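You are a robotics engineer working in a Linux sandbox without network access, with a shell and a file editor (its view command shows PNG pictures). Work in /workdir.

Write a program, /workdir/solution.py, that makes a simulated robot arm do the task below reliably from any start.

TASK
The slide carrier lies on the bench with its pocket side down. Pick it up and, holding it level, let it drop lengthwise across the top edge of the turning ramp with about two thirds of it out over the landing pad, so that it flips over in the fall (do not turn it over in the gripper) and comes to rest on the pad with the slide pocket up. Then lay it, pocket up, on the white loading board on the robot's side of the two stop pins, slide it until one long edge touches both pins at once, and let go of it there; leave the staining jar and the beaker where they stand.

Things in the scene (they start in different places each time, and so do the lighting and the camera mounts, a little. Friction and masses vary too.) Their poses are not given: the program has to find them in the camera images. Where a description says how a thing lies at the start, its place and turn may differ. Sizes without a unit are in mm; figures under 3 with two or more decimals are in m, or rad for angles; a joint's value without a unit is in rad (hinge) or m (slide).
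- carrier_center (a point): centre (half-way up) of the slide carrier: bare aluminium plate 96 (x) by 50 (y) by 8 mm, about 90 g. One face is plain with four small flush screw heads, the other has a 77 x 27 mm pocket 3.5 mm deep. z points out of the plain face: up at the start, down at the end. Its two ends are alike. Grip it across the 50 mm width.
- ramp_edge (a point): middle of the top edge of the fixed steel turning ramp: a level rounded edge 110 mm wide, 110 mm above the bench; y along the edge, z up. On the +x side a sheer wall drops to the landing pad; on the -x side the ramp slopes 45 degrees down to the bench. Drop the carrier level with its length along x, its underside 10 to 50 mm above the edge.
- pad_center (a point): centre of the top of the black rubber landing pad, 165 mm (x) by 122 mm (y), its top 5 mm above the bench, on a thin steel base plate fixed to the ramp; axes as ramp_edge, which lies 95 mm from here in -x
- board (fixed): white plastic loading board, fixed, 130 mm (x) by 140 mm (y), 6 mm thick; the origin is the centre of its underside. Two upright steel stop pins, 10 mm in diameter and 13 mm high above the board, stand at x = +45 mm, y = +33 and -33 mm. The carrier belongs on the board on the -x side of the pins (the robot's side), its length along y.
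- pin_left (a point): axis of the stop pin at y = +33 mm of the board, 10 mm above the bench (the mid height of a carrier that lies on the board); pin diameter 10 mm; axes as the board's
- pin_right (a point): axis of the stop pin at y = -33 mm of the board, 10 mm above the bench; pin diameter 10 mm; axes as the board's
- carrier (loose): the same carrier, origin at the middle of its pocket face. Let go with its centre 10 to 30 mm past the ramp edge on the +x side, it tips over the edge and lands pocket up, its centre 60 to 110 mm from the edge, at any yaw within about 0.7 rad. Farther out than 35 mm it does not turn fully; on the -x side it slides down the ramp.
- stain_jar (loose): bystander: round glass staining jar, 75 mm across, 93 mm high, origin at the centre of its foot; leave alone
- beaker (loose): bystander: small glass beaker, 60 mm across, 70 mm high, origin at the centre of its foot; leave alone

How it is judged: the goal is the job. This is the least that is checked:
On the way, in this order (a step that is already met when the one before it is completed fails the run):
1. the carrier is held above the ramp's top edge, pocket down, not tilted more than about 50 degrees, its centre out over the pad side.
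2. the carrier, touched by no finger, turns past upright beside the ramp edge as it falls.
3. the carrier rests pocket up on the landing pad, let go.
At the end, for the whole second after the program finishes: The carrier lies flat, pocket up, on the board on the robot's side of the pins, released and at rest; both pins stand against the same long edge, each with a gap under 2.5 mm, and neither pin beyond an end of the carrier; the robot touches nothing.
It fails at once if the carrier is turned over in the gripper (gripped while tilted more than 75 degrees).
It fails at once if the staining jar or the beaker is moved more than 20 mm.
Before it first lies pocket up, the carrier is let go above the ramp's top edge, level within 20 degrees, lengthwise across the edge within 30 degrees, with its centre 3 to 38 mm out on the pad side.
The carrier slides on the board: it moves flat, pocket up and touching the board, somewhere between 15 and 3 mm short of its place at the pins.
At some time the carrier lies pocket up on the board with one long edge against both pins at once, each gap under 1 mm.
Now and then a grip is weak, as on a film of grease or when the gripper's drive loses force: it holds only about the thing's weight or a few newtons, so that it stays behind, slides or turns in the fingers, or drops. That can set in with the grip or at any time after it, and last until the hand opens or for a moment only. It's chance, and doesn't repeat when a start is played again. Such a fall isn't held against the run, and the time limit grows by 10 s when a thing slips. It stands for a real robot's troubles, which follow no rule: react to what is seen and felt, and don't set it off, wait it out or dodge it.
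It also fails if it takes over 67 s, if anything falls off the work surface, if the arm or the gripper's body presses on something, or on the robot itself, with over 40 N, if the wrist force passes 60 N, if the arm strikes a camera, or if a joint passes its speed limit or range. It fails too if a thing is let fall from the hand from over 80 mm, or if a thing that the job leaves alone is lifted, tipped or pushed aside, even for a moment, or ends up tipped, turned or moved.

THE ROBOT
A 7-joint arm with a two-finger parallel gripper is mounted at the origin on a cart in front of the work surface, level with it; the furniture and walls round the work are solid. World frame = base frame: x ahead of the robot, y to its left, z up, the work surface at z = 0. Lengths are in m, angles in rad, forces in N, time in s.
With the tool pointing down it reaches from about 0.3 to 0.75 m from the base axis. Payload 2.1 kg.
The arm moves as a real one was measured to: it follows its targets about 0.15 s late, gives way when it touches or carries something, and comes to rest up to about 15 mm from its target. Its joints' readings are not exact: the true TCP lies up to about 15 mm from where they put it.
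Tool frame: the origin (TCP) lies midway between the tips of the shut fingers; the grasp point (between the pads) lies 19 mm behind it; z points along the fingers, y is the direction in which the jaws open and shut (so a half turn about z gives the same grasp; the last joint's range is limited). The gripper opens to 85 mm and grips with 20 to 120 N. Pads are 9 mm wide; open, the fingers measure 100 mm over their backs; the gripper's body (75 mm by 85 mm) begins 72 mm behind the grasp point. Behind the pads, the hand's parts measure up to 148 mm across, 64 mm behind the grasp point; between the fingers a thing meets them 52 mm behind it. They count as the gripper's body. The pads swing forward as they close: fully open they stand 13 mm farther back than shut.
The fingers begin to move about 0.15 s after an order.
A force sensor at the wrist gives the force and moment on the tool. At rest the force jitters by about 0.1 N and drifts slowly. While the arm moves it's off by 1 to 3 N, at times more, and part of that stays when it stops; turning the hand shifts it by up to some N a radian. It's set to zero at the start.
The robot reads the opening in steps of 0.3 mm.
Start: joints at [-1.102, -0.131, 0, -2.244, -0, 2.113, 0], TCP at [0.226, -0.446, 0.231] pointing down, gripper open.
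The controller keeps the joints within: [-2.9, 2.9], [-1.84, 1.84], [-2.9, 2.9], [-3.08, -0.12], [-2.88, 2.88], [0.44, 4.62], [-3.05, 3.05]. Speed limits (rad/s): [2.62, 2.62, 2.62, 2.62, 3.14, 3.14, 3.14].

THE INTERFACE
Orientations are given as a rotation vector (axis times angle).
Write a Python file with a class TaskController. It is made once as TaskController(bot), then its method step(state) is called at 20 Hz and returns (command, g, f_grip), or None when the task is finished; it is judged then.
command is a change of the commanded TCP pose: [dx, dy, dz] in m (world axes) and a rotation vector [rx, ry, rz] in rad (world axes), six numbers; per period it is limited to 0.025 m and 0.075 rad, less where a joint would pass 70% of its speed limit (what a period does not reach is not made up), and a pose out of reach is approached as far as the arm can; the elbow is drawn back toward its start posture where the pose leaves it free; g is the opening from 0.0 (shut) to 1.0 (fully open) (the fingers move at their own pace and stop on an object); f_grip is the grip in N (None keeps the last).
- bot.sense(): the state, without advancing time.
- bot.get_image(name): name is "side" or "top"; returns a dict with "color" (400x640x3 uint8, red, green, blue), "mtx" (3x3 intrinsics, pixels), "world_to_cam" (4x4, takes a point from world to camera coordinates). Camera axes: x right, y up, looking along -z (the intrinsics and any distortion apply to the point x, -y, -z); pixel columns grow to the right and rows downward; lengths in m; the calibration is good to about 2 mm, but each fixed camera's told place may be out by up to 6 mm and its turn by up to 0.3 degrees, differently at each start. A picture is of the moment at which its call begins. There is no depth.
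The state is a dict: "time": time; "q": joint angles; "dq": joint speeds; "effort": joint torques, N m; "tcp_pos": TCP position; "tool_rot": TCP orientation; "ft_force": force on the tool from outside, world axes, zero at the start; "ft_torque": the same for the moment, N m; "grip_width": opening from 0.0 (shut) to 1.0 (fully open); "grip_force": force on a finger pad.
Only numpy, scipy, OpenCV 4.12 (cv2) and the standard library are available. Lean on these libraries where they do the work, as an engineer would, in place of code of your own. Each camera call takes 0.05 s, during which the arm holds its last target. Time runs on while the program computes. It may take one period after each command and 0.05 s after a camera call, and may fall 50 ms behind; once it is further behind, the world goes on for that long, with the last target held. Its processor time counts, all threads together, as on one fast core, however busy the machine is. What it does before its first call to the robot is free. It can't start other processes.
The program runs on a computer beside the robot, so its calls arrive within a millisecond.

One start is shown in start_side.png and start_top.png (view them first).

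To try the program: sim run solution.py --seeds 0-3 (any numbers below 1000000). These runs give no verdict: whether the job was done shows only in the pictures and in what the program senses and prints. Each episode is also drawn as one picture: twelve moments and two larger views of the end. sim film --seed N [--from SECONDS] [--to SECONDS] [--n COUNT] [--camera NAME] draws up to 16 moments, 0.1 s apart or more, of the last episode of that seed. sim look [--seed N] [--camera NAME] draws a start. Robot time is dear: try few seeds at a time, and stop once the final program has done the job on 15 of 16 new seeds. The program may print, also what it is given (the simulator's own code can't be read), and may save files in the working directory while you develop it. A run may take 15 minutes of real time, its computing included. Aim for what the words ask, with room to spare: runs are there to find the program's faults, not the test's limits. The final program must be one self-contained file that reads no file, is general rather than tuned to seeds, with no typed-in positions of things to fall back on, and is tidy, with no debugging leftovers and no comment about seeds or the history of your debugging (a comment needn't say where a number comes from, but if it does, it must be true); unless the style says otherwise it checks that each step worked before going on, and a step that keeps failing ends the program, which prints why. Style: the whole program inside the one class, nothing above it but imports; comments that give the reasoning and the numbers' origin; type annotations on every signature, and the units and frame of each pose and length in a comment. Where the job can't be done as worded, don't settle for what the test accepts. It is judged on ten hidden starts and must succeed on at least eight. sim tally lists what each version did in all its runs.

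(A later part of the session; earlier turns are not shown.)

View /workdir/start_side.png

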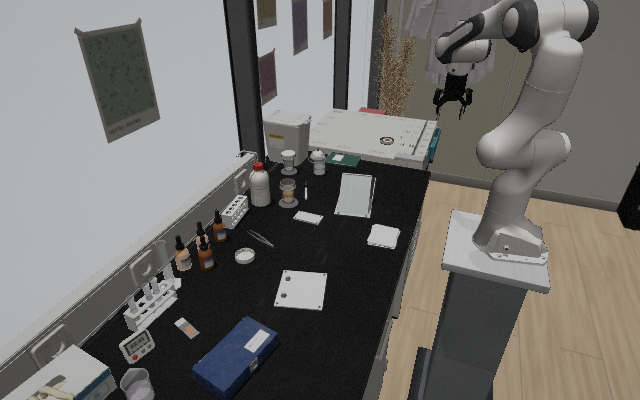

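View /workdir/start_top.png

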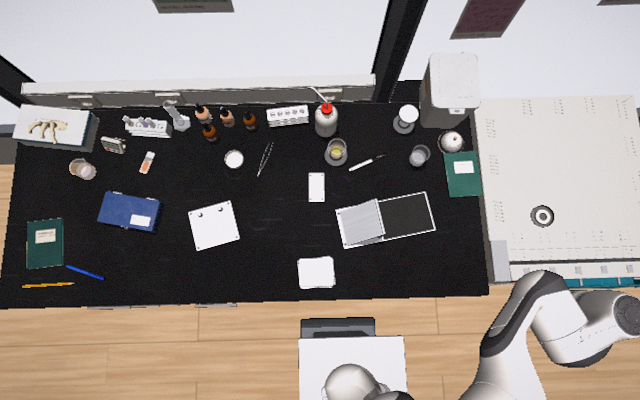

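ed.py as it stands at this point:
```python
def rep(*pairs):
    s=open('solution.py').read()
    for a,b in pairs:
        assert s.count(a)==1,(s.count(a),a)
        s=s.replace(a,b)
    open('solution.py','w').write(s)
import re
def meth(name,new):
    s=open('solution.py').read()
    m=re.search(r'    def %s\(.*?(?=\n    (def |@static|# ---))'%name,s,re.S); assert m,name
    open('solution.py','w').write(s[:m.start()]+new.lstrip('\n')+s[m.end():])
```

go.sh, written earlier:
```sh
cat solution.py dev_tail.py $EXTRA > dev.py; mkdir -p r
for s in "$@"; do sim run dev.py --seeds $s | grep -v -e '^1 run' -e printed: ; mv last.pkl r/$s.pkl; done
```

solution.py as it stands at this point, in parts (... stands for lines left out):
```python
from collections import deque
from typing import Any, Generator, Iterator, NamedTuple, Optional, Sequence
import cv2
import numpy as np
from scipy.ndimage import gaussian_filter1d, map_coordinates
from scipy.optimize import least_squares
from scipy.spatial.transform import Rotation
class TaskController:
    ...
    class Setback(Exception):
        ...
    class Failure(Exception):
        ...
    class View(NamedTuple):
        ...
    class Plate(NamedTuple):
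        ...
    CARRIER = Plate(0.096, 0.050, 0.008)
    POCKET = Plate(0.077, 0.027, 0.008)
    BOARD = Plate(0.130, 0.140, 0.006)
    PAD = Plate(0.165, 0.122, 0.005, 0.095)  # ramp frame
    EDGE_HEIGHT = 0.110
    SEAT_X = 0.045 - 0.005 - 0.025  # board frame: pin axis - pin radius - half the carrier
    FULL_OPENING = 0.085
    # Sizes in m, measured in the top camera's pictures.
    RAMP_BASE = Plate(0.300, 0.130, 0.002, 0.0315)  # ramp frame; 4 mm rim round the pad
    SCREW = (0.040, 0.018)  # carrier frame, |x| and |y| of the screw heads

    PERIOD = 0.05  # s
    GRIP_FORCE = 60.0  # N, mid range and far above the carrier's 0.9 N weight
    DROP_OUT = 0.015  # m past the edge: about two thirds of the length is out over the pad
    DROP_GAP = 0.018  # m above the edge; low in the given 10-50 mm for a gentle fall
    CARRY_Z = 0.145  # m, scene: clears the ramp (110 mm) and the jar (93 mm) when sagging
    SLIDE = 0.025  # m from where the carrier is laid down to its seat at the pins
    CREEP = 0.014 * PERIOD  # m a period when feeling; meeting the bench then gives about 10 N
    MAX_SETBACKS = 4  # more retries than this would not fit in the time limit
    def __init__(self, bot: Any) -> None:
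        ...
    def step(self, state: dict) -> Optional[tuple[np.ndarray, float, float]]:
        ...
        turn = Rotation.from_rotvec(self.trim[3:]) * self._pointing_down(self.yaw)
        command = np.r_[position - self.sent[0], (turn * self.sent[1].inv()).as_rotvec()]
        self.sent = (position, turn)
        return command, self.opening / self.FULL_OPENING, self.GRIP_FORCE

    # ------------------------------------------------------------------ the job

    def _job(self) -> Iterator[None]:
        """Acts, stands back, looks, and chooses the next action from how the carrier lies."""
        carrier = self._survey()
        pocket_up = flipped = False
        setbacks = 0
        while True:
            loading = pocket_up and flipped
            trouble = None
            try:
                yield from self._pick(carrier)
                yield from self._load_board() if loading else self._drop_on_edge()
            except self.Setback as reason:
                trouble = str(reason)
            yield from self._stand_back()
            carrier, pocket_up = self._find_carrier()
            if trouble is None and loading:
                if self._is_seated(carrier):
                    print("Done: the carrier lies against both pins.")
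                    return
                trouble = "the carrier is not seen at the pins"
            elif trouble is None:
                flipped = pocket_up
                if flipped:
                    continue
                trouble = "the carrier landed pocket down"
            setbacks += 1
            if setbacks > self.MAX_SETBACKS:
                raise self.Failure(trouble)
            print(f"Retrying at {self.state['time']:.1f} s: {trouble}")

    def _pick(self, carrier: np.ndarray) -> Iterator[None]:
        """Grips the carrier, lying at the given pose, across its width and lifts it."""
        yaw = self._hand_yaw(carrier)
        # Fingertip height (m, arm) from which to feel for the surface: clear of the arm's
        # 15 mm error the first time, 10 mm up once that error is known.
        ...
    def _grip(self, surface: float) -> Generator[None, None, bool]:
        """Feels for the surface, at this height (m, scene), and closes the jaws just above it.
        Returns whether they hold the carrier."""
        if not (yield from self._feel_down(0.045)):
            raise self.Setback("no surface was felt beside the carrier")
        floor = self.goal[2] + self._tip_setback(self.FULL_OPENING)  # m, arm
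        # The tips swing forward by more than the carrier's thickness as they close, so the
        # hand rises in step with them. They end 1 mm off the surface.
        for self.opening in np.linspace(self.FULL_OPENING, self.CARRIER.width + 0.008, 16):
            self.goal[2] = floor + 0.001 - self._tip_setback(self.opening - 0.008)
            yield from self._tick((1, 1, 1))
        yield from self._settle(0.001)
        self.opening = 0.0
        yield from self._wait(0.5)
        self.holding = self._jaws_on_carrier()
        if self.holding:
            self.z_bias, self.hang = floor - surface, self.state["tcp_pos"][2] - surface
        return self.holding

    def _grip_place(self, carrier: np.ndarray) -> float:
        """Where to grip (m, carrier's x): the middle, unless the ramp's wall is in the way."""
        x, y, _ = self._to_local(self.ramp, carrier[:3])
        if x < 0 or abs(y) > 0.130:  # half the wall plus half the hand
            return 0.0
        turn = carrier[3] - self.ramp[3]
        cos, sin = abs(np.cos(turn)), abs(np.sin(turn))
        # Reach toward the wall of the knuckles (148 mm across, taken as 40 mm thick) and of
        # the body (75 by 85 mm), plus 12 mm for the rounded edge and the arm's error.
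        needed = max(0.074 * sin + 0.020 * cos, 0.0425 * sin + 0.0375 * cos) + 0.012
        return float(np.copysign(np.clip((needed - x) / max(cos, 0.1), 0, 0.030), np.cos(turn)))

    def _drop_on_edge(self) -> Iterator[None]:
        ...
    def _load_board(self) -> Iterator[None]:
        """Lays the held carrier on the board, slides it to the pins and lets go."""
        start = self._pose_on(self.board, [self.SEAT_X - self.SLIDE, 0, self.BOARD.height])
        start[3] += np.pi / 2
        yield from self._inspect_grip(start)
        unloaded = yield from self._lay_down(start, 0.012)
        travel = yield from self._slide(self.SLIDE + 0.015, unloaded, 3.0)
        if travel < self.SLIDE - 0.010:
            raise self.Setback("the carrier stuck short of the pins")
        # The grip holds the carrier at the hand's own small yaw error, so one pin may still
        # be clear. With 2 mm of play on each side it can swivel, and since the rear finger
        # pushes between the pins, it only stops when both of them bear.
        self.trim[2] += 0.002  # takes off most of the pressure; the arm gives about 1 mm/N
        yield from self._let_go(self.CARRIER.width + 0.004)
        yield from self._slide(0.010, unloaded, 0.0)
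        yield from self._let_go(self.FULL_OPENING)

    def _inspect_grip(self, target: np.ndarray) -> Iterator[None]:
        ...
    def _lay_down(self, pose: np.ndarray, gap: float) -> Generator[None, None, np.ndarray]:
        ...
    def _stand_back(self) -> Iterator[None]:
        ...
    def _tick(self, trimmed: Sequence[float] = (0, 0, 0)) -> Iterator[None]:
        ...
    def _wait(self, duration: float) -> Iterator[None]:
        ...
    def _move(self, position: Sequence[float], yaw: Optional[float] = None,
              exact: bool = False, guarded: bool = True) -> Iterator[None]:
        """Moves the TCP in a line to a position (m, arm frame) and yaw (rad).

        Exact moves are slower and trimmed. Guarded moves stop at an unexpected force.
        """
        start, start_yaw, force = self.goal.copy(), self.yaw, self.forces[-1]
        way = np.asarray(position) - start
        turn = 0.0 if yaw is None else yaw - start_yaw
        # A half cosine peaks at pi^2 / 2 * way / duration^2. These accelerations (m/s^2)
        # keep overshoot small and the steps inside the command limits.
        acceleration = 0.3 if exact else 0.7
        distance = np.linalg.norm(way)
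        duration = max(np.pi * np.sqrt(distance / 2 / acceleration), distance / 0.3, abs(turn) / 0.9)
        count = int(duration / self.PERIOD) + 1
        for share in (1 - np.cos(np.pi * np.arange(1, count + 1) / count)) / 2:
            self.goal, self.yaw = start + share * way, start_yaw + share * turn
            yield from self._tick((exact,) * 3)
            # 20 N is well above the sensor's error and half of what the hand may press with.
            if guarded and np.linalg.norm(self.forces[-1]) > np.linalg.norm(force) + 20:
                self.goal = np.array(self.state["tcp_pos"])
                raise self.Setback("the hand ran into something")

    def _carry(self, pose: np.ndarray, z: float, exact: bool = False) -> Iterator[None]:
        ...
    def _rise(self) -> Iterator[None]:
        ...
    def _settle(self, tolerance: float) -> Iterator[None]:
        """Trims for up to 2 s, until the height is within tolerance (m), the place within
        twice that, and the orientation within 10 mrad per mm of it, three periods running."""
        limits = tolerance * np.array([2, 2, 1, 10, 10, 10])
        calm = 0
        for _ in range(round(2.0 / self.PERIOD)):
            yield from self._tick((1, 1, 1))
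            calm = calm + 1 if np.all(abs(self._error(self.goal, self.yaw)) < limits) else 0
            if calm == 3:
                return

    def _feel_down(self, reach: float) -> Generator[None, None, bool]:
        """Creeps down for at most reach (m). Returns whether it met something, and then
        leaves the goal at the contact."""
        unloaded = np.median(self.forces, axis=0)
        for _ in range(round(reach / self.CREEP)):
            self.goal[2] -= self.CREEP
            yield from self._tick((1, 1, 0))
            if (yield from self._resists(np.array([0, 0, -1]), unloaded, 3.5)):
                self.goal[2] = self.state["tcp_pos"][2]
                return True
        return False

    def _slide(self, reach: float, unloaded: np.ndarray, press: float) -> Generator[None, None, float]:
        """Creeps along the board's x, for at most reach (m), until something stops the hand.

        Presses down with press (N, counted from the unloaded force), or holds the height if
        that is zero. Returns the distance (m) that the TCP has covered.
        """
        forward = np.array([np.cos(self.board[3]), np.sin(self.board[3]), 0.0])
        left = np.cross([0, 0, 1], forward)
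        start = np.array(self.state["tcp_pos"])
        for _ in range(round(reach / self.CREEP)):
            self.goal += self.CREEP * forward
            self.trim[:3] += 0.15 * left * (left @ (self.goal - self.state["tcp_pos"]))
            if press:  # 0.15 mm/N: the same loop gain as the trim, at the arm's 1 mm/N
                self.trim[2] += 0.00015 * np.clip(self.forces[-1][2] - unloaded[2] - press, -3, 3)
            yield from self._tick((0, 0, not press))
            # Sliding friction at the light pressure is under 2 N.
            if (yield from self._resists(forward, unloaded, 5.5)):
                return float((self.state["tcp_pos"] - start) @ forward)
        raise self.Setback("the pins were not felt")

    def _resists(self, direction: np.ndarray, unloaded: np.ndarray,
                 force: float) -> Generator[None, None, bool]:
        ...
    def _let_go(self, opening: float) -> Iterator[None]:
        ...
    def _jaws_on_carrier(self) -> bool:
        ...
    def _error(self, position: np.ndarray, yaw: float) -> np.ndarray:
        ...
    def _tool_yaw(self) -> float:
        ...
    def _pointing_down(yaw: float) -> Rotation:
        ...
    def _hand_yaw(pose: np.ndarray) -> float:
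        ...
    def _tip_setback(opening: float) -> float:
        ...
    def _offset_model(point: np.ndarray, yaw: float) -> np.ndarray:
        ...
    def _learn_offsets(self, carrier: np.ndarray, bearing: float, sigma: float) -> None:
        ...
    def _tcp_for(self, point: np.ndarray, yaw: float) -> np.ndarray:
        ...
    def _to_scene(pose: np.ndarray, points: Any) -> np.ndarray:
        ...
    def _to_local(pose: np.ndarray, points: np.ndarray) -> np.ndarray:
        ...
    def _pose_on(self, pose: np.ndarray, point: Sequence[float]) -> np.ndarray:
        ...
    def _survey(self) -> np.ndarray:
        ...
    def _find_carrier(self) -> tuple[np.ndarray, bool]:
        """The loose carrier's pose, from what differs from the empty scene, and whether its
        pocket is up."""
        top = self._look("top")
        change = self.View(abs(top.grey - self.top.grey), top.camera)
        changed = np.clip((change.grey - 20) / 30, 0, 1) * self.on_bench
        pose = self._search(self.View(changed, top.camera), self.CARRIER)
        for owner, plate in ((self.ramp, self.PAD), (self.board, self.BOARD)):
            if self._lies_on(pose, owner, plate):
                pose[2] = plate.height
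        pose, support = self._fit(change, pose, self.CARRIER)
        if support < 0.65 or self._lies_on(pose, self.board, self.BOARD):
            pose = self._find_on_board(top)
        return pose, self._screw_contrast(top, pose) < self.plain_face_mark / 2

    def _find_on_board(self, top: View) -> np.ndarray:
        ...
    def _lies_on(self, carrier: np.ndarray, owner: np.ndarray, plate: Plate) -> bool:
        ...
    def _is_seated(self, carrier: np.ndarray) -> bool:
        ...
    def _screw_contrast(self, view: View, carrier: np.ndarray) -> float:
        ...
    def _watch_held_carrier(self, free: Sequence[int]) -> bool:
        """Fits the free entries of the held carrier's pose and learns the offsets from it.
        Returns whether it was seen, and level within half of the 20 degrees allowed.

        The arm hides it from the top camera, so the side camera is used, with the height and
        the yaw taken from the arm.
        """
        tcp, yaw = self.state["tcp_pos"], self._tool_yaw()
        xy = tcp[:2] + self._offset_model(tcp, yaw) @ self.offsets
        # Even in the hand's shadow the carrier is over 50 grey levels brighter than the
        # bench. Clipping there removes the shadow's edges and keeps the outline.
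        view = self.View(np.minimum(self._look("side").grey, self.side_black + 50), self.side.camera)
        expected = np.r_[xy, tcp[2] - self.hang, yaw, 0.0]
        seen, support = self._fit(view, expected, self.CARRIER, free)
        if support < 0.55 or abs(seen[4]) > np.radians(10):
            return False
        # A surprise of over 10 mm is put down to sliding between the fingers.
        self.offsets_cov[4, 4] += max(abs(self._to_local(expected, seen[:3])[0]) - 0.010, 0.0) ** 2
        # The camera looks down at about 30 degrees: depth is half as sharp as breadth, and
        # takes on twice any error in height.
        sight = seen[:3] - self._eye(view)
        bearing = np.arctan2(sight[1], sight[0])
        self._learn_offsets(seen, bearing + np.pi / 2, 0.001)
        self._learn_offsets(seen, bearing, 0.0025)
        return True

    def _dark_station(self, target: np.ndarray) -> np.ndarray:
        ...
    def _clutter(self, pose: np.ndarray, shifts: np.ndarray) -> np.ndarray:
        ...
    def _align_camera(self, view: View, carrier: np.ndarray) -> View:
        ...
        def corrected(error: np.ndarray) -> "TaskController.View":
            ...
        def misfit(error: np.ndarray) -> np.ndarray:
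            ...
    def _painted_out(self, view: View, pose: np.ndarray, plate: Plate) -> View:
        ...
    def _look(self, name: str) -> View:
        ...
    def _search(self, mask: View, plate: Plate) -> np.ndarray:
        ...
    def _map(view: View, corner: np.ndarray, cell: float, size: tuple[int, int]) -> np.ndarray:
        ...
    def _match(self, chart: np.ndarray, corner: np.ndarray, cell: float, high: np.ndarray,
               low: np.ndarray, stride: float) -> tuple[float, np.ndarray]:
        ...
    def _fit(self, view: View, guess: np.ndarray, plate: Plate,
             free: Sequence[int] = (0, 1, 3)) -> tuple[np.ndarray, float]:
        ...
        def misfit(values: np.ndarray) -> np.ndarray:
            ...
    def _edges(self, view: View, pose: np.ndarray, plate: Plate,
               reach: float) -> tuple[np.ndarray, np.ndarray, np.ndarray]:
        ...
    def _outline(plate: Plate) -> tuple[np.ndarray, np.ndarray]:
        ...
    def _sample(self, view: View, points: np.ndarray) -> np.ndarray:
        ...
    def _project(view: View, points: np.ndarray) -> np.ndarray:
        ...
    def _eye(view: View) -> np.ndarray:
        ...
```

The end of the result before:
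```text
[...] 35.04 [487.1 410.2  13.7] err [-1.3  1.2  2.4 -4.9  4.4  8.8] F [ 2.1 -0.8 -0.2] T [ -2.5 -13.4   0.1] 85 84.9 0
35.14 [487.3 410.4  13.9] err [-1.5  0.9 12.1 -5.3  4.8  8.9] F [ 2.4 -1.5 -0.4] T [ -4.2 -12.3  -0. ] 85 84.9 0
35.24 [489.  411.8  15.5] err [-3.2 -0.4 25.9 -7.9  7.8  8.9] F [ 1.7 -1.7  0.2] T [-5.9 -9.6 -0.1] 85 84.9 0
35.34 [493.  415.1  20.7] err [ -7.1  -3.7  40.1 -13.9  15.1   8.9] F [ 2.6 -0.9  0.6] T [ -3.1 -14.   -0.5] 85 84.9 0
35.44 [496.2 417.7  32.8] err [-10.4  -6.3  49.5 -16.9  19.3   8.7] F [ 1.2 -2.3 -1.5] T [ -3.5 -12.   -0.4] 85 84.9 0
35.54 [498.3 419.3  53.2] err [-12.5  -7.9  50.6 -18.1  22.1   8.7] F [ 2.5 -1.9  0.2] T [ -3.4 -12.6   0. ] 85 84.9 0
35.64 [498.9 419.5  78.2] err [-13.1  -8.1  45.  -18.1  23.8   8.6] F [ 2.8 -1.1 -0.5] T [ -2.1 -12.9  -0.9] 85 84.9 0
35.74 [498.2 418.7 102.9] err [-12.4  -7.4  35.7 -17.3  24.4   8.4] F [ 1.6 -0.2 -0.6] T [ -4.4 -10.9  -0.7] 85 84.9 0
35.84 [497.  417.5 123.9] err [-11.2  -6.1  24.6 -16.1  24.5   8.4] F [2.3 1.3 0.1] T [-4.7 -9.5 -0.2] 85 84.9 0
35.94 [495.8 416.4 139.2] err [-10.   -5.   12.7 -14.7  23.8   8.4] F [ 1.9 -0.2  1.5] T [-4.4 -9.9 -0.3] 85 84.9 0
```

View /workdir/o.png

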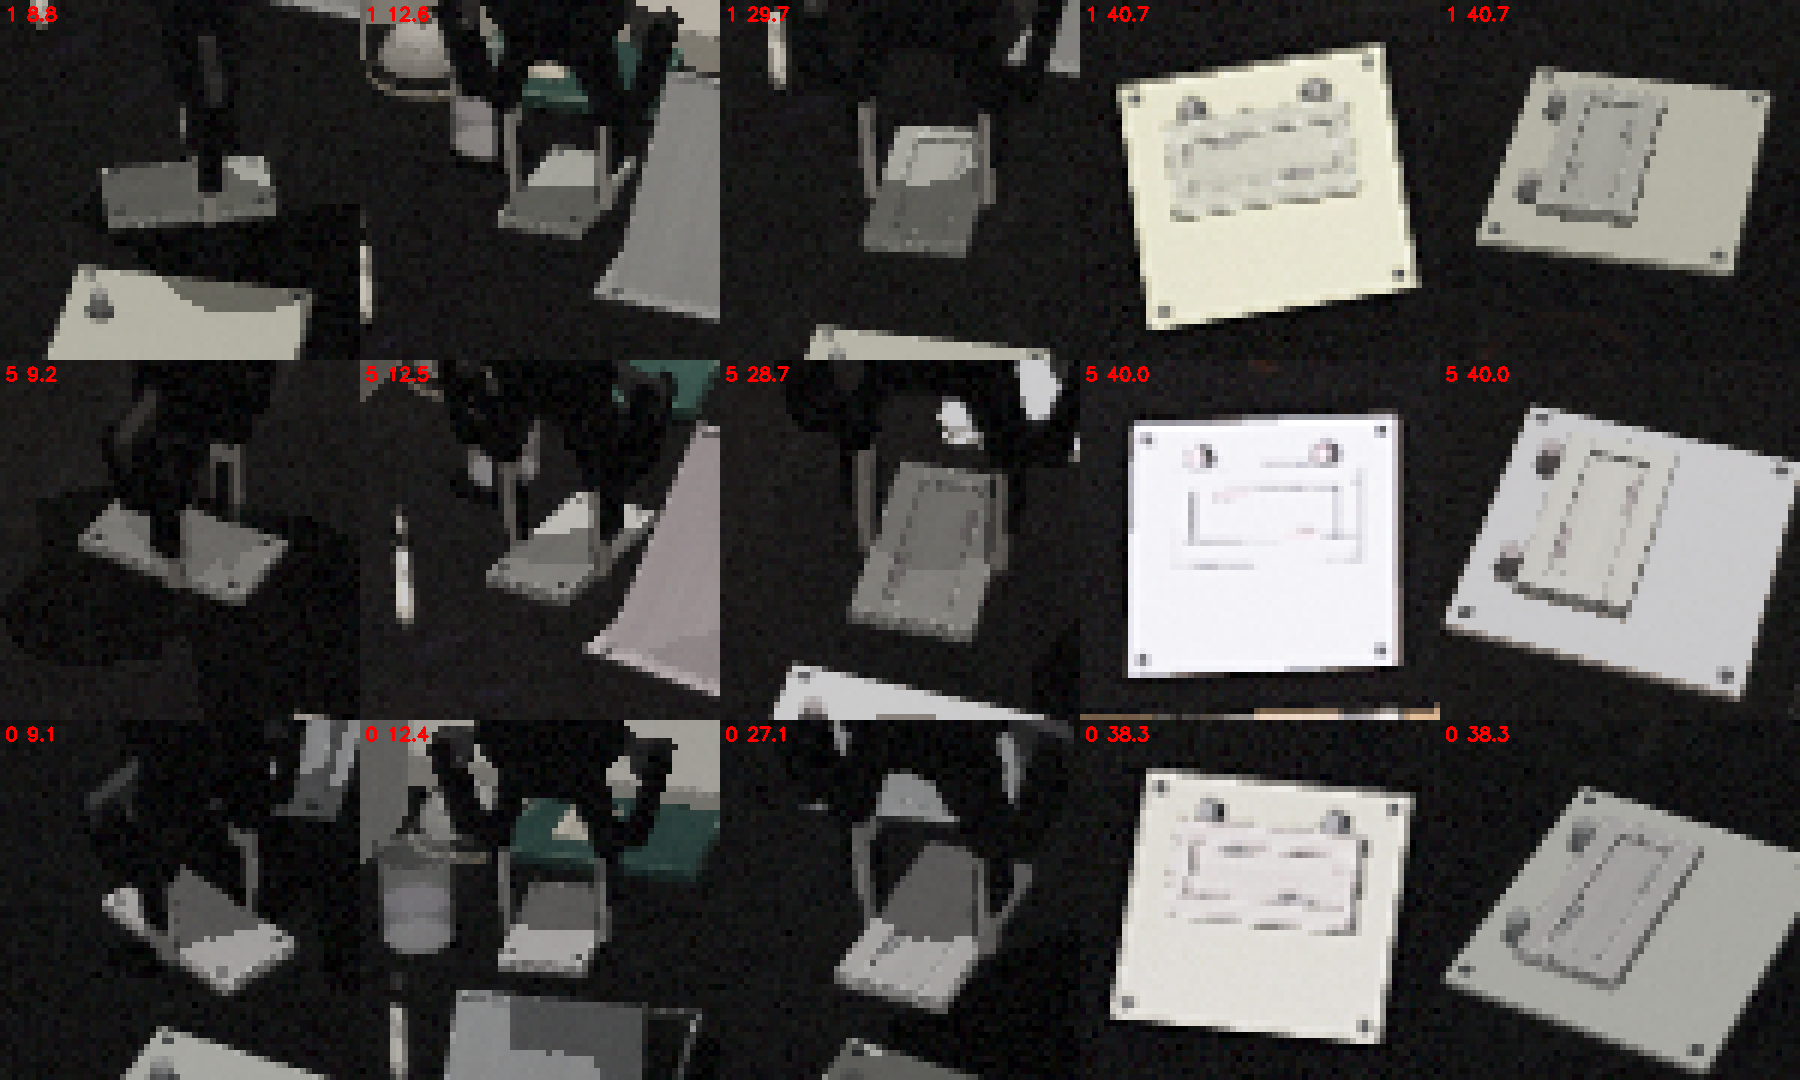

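```bash
cd /workdir; python3 - <<'E'
from ed import *
meth('_tick','''
    def _tick(self, axes: Sequence[np.ndarray] = ()) -> Iterator[None]:
        """One period. Joint friction leaves the arm millimetres short, so the error is
        integrated along the given unit axes (world), and with them in orientation."""
        if len(axes):
            error = self._error(*self.past_goals[0])
            self.trim += 0.15 * np.r_[sum(axis * (axis @ error[:3]) for axis in axes), error[3:]]
        yield
        if self.holding and not self._jaws_on_carrier():
            self.holding = False
            raise self.Setback("the carrier slipped out of the fingers")
''')
s=open('solution.py').read().replace("self._tick((1, 1, 1))","self._tick(self.AXES)");open('solution.py','w').write(s)
rep(("self._tick((exact,) * 3)","self._tick(self.AXES if exact else ())"),
("self._tick((1, 1, 0))","self._tick(self.AXES[:2])"),
("np.array([0, 0, -1]), unloaded","-self.AXES[2], unloaded"),
("self._tick((0, 0, not press))","self._tick([left] if press else [left, up])"),
("""            self.trim[:3] += 0.15 * left * (left @ (self.goal - self.state["tcp_pos"]))\n""",""),
("""        forward = np.array([np.cos(self.board[3]), np.sin(self.board[3]), 0.0])
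        left = np.cross([0, 0, 1], forward)
""","""        forward, left, up = self._to_scene(self.board, self.AXES) - self.board[:3]
"""),
("    PERIOD = 0.05","    AXES = np.eye(3)\n    PERIOD = 0.05"),
("""        yield from self._slide(0.010, unloaded, 0.0)
""","""        yield from self._slide(0.010, unloaded, 0.0)
        self.goal = np.array(self.state["tcp_pos"])  # or the arm springs on as the jaws open
"""),
("support < 0.55 or","support < 0.65 or"),
("""        # A surprise of over 10 mm is put down to sliding between the fingers.
""","""        # The model is allowed 1.5 mm of drift from place to place. A lengthwise surprise of
        # over 10 mm is put down to sliding between the fingers.
        self.offsets_cov[:2, :2] += np.eye(2) * 0.0015**2
"""),
("bearing, 0.0025)","bearing, 0.002)"),
('''        """Where to grip (m, carrier's x): the middle, unless the ramp's wall is in the way."""
''','''        """Where to grip (m, carrier's x): the middle, unless a pin or the wall is in the way."""
        if self._lies_on(carrier, self.board, self.BOARD):
            return float(np.clip(self._to_local(carrier, self.board[:3])[0], -0.030, 0.030))
'''),
)
meth('_job','''
    def _job(self) -> Iterator[None]:
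        """Acts, stands back, looks, and chooses the next action from how the carrier lies."""
        carrier = self._survey()
        flipped = False
        setbacks = 0
        while True:
            loading, trouble = flipped, ""
            try:
                yield from self._pick(carrier)
                yield from self._load_board() if loading else self._drop_on_edge()
            except self.Setback as reason:
                trouble = str(reason)
            yield from self._stand_back()
            carrier, pocket_up = self._find_carrier()
            # Only a turn over the edge, which ends on the pad's side of it, counts.
            flipped = pocket_up and (loading or self._to_local(self.ramp, carrier[:3])[0] > 0)
            if flipped and not loading:
                if not self._lies_on(carrier, self.ramp, self.PAD):
                    print("The carrier turned over, but its centre came to rest beside the pad.")
                continue
            if flipped and not trouble and self._is_seated(carrier):
                print("Done: the carrier lies pocket up against both pins.")
                return
            trouble = trouble or f"the carrier is not {'at the pins' if flipped else 'pocket up'}"
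            setbacks += 1
            if setbacks > self.MAX_SETBACKS:
                raise self.Failure(trouble)
            print(f"Retrying at {self.state['time']:.1f} s: {trouble}")
''')
E
cat >> dev_tail.py <<'E'
    def _stand_back(s):
        g=[(l['time'],l['grip_force']) for l in s.L[getattr(s,'k',0):] if l['op']==0 and l['grip_width']<.6 and l['grip_force']<55]; s.k=len(s.L)
        s.P('stand back holding',s.holding,('WEAK %.1f-%.1f min %.1f'%(g[0][0],g[-1][0],min(x[1] for x in g))) if len(g)>2 else '')
        yield from super()._stand_back()
E
bash go.sh 12 13 14 15 16 17 | grep -v drawn
```

```text
seed 12: ran (41.11 s, 1.11 s of it while the program computed)
  peaks (forces smoothed over 0.04 s; joint_speed as a share of its limit): {'wrist_N': 14.05, 'joint_speed': 0.35}
    7.0 feel True moved -15.4 z -6.6
    9.3 learn inn 2.0 [ 0.  -0.   0.  -0.   1.9] zb 6.6 hang 5.6 w 46.1
    9.3 fit [-1.8  5.2  0.   0.   0. ] sup 0.82
    9.3 learn inn 0.4 [0.2 0.3 0.2 0.2 1.9] zb 6.6 hang 5.6 w 46.1
    9.3 learn inn -5.1 [-0.7  2.1  1.   1.2  1.3] zb 6.6 hang 5.6 w 46.1
    12.5 fit [-9.3 -0.   0.   0.   3.3] sup 0.85
    12.5 learn inn -8.9 [-4.5  3.5 -1.6  2.7  8.2] zb 6.6 hang 5.6 w 46.1
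    12.5 learn inn -3.9 [-3.7  5.8 -3.1  2.5  8. ] zb 6.6 hang 5.6 w 46.1
    15.5 stand back holding False 
    17.4 fit [-0.6  1.3  0.  -8.4  0. ] sup 1.00
    17.4 FOUND ramp [104.5   4.2   5. ] 5 board [ -86.3 -705.7    5. ] -16.6 (True,)
    22.0 feel True moved -10.3 z -1.9
    24.0 learn inn 1.5 [-3.7  5.8 -3.1  2.5  1.5] zb 6.3 hang 6.0 w 45.8
    27.8 fit [ -0.8  -2.7   0.    0.  -28.8] sup 0.82
    27.8 learn inn -1.6 [-3.8  4.6 -3.4  4.   1.9] zb 6.3 hang 6.0 w 45.8
    27.8 learn inn 2.0 [-2.6  4.7 -4.5  4.   2.8] zb 6.3 hang 6.0 w 45.8
    31.2 feel True moved -11.2 z 12.9
    33.7 slid 26.0 err [  5.4   0.8  -0.8   3.9 -10.4   2.3] F [-6.4 -0.9  4.1]
    34.8 slid 0.2 err [ 7.1  1.8 -0.6  5.6 -9.2 -0.6] F [-6.  -0.9  2.6]
    35.4 stand back holding False 
    39.2 fit [ 0.1  7.8  0.  28.6  0. ] sup 0.28
    39.2 board score 0.36
    39.2 FOUND ramp [-585.5 -158.3    6. ] 21 board [14.6 -4.1  6. ] -0.6 (True,)
    Done: the carrier lies pocket up against both pins.
seed 13: ran (40.33 s, 1.23 s of it while the program computed)
  peaks (forces smoothed over 0.04 s; joint_speed as a share of its limit): {'wrist_N': 16.56, 'joint_speed': 0.41}
    6.9 feel True moved -16.3 z -7.5
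    9.3 learn inn 2.3 [ 0.1 -0.   0.1 -0.   2.2] zb 5.7 hang 5.1 w 46.1
    9.3 fit [-3.1  4.   0.   0.   0. ] sup 0.87
    9.3 learn inn -1.7 [-0.4 -1.3 -0.6 -1.1  2.1] zb 5.7 hang 5.1 w 46.1
    9.3 learn inn -6.8 [-1.4  1.4  0.5  0.8  1.4] zb 5.7 hang 5.1 w 46.1
    12.7 fit [-4.5  2.4  0.   0.  -2.9] sup 0.90
    12.7 learn inn -3.9 [-3.   2.  -0.6  1.2  4.3] zb 5.7 hang 5.1 w 46.1
    12.7 learn inn -4.0 [-1.8  4.4 -2.4  0.8  4. ] zb 5.7 hang 5.1 w 46.1
    15.7 stand back holding False 
    17.6 fit [-0.7  0.4  0.   4.   0. ] sup 1.00
    17.6 FOUND ramp [82.  10.3  5. ] 9 board [-203.7 -514.     5. ] -23.0 (True,)
    22.1 feel True moved -9.6 z -2.1
    24.0 learn inn 1.1 [-1.8  4.4 -2.4  0.8  1.1] zb 6.1 hang 5.8 w 45.8
    27.4 fit [ -3.1   2.6   0.    0.  -12.9] sup 0.78
    27.4 learn inn -1.8 [-1.8  3.  -2.9  2.5  1.7] zb 6.1 hang 5.8 w 45.8
    27.4 learn inn -4.0 [-4.5  3.1 -0.6  2.6  0.4] zb 6.1 hang 5.8 w 45.8
    30.8 feel True moved -10.2 z 13.6
    33.2 slid 25.1 err [  4.6   1.2  -0.9   5.1 -12.3   0.8] F [-6.1 -1.7  4.1]
    34.3 slid 0.2 err [  7.    2.4  -1.    5.4 -10.4  -0.1] F [-6.2 -1.7  3.1]
    34.9 stand back holding False 
    38.4 fit [  4.5  -0.5   0.  154.3   0. ] sup 0.32
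    38.4 board score 0.40
    38.4 FOUND ramp [-465.1  -76.2    6. ] 33 board [15.2 -5.1  6. ] 0.9 (True,)
    Done: the carrier lies pocket up against both pins.
seed 14: ran (41.12 s, 1.07 s of it while the program computed)
  peaks (forces smoothed over 0.04 s; joint_speed as a share of its limit): {'wrist_N': 13.25, 'joint_speed': 0.42}
    6.5 feel True moved -16.0 z -7.2
    8.6 learn inn 3.1 [0.1 0.  0.1 0.  3. ] zb 6.0 hang 5.5 w 45.8
    8.6 fit [-7.8 10.5  0.   0.   0. ] sup 0.93
    8.6 learn inn -4.8 [-3.1  1.8 -0.7  2.5  2. ] zb 6.0 hang 5.5 w 45.8
    8.6 learn inn -7.2 [-3.9  5.2 -1.6  5.5  2.2] zb 6.0 hang 5.5 w 45.8
    12.2 fit [ -3.4  -4.3   0.    0.  -14.4] sup 0.75
    12.2 learn inn -4.4 [-5.9  4.5 -3.4  4.9  5.8] zb 6.0 hang 5.5 w 45.8
    12.2 learn inn -0.7 [-6.   4.7 -3.3  5.   5.7] zb 6.0 hang 5.5 w 45.8
    15.1 stand back holding False 
    17.0 fit [ 0.5 -0.6  0.  38.5  0. ] sup 0.99
    17.0 FOUND ramp [92.7 15.8  5. ] 14 board [ -17.3 -658.4    5. ] 25.1 (True,)
    21.6 feel True moved -10.1 z -2.3
    24.3 learn inn 2.2 [-6.   4.7 -3.3  5.   2.2] zb 5.9 hang 5.2 w 45.8
    27.9 fit [ -2.4   0.3   0.    0.  -20.8] sup 0.85
    27.9 learn inn -2.1 [-5.8  3.3 -4.2  6.5  2.7] zb 5.9 hang 5.2 w 45.8
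    27.9 learn inn -1.7 [-6.9  3.  -3.2  7.   2. ] zb 5.9 hang 5.2 w 45.8
    31.3 feel True moved -10.3 z 12.9
    33.7 slid 25.2 err [  5.3  -0.3  -0.7   1.9 -11.4  -2.5] F [-6.3  0.3  4. ]
    34.8 slid 0.1 err [ 6.4  0.4 -0.9  3.3 -9.7  1.5] F [-5.9  0.1  2.9]
    35.4 stand back holding False 
    39.1 fit [   0.5    0.5    0.  -148.9    0. ] sup 0.49
    39.1 board score 0.40
    39.1 FOUND ramp [-545.1  178.4    6. ] -13 board [15.1 -1.   6. ] -1.7 (True,)
    Done: the carrier lies pocket up against both pins.
seed 15: ran (40.52 s, 0.92 s of it while the program computed)
  peaks (forces smoothed over 0.04 s; joint_speed as a share of its limit): {'wrist_N': 10.92, 'joint_speed': 0.34}
    7.1 feel True moved -14.9 z -6.1
    9.3 learn inn 1.5 [ 0.  -0.   0.  -0.   1.4] zb 7.1 hang 5.9 w 48.5
    9.3 fit [-0.7  2.6  0.   0.   0. ] sup 0.82
    9.3 learn inn 0.4 [0.2 0.2 0.2 0.1 1.4] zb 7.1 hang 5.9 w 48.5
    9.3 learn inn -2.3 [-0.2  1.   0.5  0.5  1.1] zb 7.1 hang 5.9 w 48.5
    12.2 fit [-9.  -1.3  0.   0.  48.8] sup 0.88
    12.2 learn inn -9.0 [-4.8  3.4 -2.2  2.5  9.4] zb 7.1 hang 5.9 w 45.8
    12.2 learn inn -2.6 [-4.2  4.9 -3.3  2.3  9.2] zb 7.1 hang 5.9 w 45.8
    15.1 stand back holding False WEAK 9.3-9.7 min 19.2
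    17.0 fit [-2.   2.3  0.  38.8  0. ] sup 1.00
    17.0 FOUND ramp [104.9   5.8   5. ] 20 board [-175.7 -646.3    5. ] -1.5 (True,)
    21.6 feel True moved -11.4 z -2.4
    23.8 learn inn 2.8 [-4.2  4.9 -3.3  2.3  2.8] zb 5.8 hang 5.3 w 45.8
    27.4 fit [ -3.   -0.6   0.    0.  -21. ] sup 0.69
    27.4 learn inn -3.1 [-4.8  2.6 -3.5  5.3  3. ] zb 5.8 hang 5.3 w 45.8
    27.4 learn inn 0.0 [-4.8  2.6 -3.5  5.3  3. ] zb 5.8 hang 5.3 w 45.8
    30.8 feel True moved -11.3 z 12.0
    33.4 slid 26.6 err [ 6.5  2.2 -0.9  5.7 -9.8 -2.4] F [-5.9 -2.   4.2]
    34.4 slid 0.1 err [ 6.9  2.7 -1.1  6.2 -9.1  3. ] F [-5.5 -2.   3.2]
    35.0 stand back holding False 
    38.7 fit [-2.7  1.7  0.  17.1  0. ] sup 0.31
    38.7 board score 0.40
    38.7 FOUND ramp [-563.5  -50.4    6. ] 21 board [14.7 -3.2  6. ] -0.1 (True,)
    Done: the carrier lies pocket up against both pins.
seed 16: stopped at 77.00 s: out of time (77.0 s, 0.8 s of it while the program computed)
  peaks (forces smoothed over 0.04 s; joint_speed as a share of its limit): {'wrist_N': 15.3, 'joint_speed': 0.27}
    7.0 feel True moved -16.3 z -7.5
    9.3 learn inn 2.4 [ 0.1 -0.   0.1 -0.   2.3] zb 5.7 hang 5.1 w 48.5
    9.3 fit [-2.  -4.8  0.   0.   0. ] sup 0.82
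    9.3 learn inn -3.4 [-0.9 -2.8 -1.2 -2.4  2.1] zb 5.7 hang 5.1 w 48.5
    9.3 learn inn -0.8 [-1.  -2.5 -1.1 -2.2  2. ] zb 5.7 hang 5.1 w 48.5
    12.2 fit [-1.7 -2.9  0.   0.  60.9] sup 0.49
    12.2 stand back holding True WEAK 9.3-9.8 min 18.8
    19.8 feel True moved -52.8 z 5.2
    23.5 fit [-0.9  0.7  0.  11.5  0. ] sup 1.00
    23.5 FOUND ramp [-284.5   20.2    0. ] 69 board [  -3.6 -242.8    0. ] 68.9 (False,)
    Retrying at 23.5 s: the carrier has turned in the fingers
    28.8 feel True moved -9.7 z -7.1
    30.9 learn inn 2.6 [-0.9 -2.5 -1.  -2.2  2.5] zb 6.1 hang 5.2 w 45.8
    30.9 fit [-2.1  1.4  0.   0.   0. ] sup 0.85
    30.9 learn inn -1.5 [-1.6 -3.  -1.2 -2.4  2.2] zb 6.1 hang 5.2 w 45.8
    30.9 learn inn -2.3 [-1.9 -2.1 -1.  -2.1  2.1] zb 6.1 hang 5.2 w 45.8
    33.8 fit [-6.3 -7.4  0.   0.   3.6] sup 0.44
    33.8 stand back holding True 
    41.2 feel True moved -53.0 z 5.2
    45.0 fit [ 0.9  0.3  0.  17.8  0. ] sup 1.00
    45.0 FOUND ramp [-284.3   18.9    0. ] 69 board [  -4.9 -243.     0. ] 69.2 (False,)
    Retrying at 45.0 s: the carrier has turned in the fingers
    50.3 feel True moved -10.0 z -7.1
    52.5 learn inn 2.4 [-1.8 -2.2 -0.9 -2.1  2.3] zb 6.1 hang 5.2 w 45.8
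    52.5 fit [-2.2  0.6  0.   0.   0. ] sup 0.87
    52.5 learn inn -1.9 [-2.7 -2.8 -1.  -2.2  1.8] zb 6.1 hang 5.2 w 45.8
    52.5 learn inn -1.4 [-2.9 -2.2 -1.  -2.2  1.8] zb 6.1 hang 5.2 w 45.8
    55.4 fit [-4.1 -6.3  0.   0.  -0.4] sup 0.44
    55.4 stand back holding True 
    62.9 feel True moved -53.1 z 5.2
    66.7 fit [ 1.   0.5  0.  17.3  0. ] sup 1.00
    66.7 FOUND ramp [-284.5   19.1    0. ] 69 board [  -4.7 -242.8    0. ] 69.2 (False,)
    Retrying at 66.7 s: the carrier has turned in the fingers
    72.0 feel True moved -10.0 z -7.2
    74.2 learn inn 2.6 [-2.9 -2.2 -0.9 -2.2  2.4] zb 6.1 hang 5.2 w 45.8
    74.2 fit [-2.1  0.8  0.   0.   0. ] sup 0.90
    74.2 learn inn -1.8 [-3.7 -2.7 -0.9 -2.2  2. ] zb 6.1 hang 5.2 w 45.8
    74.2 learn inn -1.6 [-3.9 -2.1 -0.9 -2.2  2. ] zb 6.1 hang 5.2 w 45.8
seed 17: ran (63.43 s, 0.62 s of it while the program computed)
  peaks (forces smoothed over 0.04 s; joint_speed as a share of its limit): {'wrist_N': 10.2, 'joint_speed': 0.37}
    6.6 feel True moved -14.6 z -5.8
    8.8 learn inn 3.0 [ 0.1 -0.   0.1 -0.   2.8] zb 7.4 hang 6.5 w 45.8
    8.8 fit [-1.1  6.6  0.   0.   0. ] sup 0.87
    8.8 learn inn 1.8 [0.5 1.4 0.5 1.2 2.9] zb 7.4 hang 6.5 w 45.8
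    8.8 learn inn -4.2 [-0.3  3.   0.9  2.5  2.5] zb 7.4 hang 6.5 w 45.8
    11.9 fit [-14.5   1.3   0.    0.  165.7] sup 0.54
    11.9 stand back holding True 
    19.7 feel True moved -53.1 z 6.5
    23.4 fit [ 0.1 -1.   0.   3.   0. ] sup 1.00
    23.4 FOUND ramp [-192.4   71.1    0. ] 77 board [ 124.4 -326.5    0. ] 70.9 (False,)
    Retrying at 23.4 s: the carrier has turned in the fingers
    28.8 feel True moved -9.9 z -5.7
    31.0 learn inn 2.9 [-0.2  3.   0.9  2.5  2.7] zb 7.5 hang 6.6 w 47.9
    31.0 fit [-1.9  0.3  0.   0.   0. ] sup 0.85
    31.0 learn inn -1.6 [-1.   2.4  0.8  2.3  2.6] zb 7.5 hang 6.6 w 47.9
    31.0 learn inn -1.4 [-1.2  2.9  0.9  2.4  2.4] zb 7.5 hang 6.6 w 47.9
    34.1 fit [-12.8  -9.2   0.    0.   77.3] sup 0.71
    34.1 learn inn -14.5 [-9.   4.9 -4.9  3.1 15.4] zb 7.5 hang 6.6 w 45.8
    34.1 learn inn -0.1 [-9.   5.  -4.9  3.1 15.4] zb 7.5 hang 6.6 w 45.8
    37.9 stand back holding False WEAK 31.0-31.4 min 26.0
    40.0 fit [ -0.1   0.8   0.  -24.    0. ] sup 1.00
    40.0 FOUND ramp [84.5 13.2  5. ] 14 board [  37.9 -595.9    5. ] 7.9 (True,)
    44.8 feel True moved -10.1 z -0.8
    46.9 learn inn 1.5 [-9.   5.  -4.9  3.1  1.5] zb 7.4 hang 6.8 w 45.8
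    50.4 fit [  0.3  -3.5   0.    0.  -36.6] sup 0.82
    50.4 learn inn -1.0 [-9.1  4.3 -5.2  3.9  1.7] zb 7.4 hang 6.8 w 45.8
    50.4 learn inn 3.2 [-6.9  4.4 -7.2  3.7  2.6] zb 7.4 hang 6.8 w 45.8
    54.0 feel True moved -12.1 z 12.8
    56.4 slid 26.4 err [  3.9   0.8  -0.8   4.2 -11.    1.2] F [-5.9 -1.3  4.1]
    57.6 slid 0.2 err [ 7.   1.8 -0.8  5.2 -9.5 -0.6] F [-6.4 -1.4  3.4]
    58.2 stand back holding False 
    61.7 fit [ -4.9   6.5   0.  296.    0. ] sup 0.18
    61.7 board score 0.36
    61.7 FOUND ramp [-504.1  -71.6    6. ] 5 board [15.  -1.6  6. ] -1.0 (True,)
    Done: the carrier lies pocket up against both pins.
```

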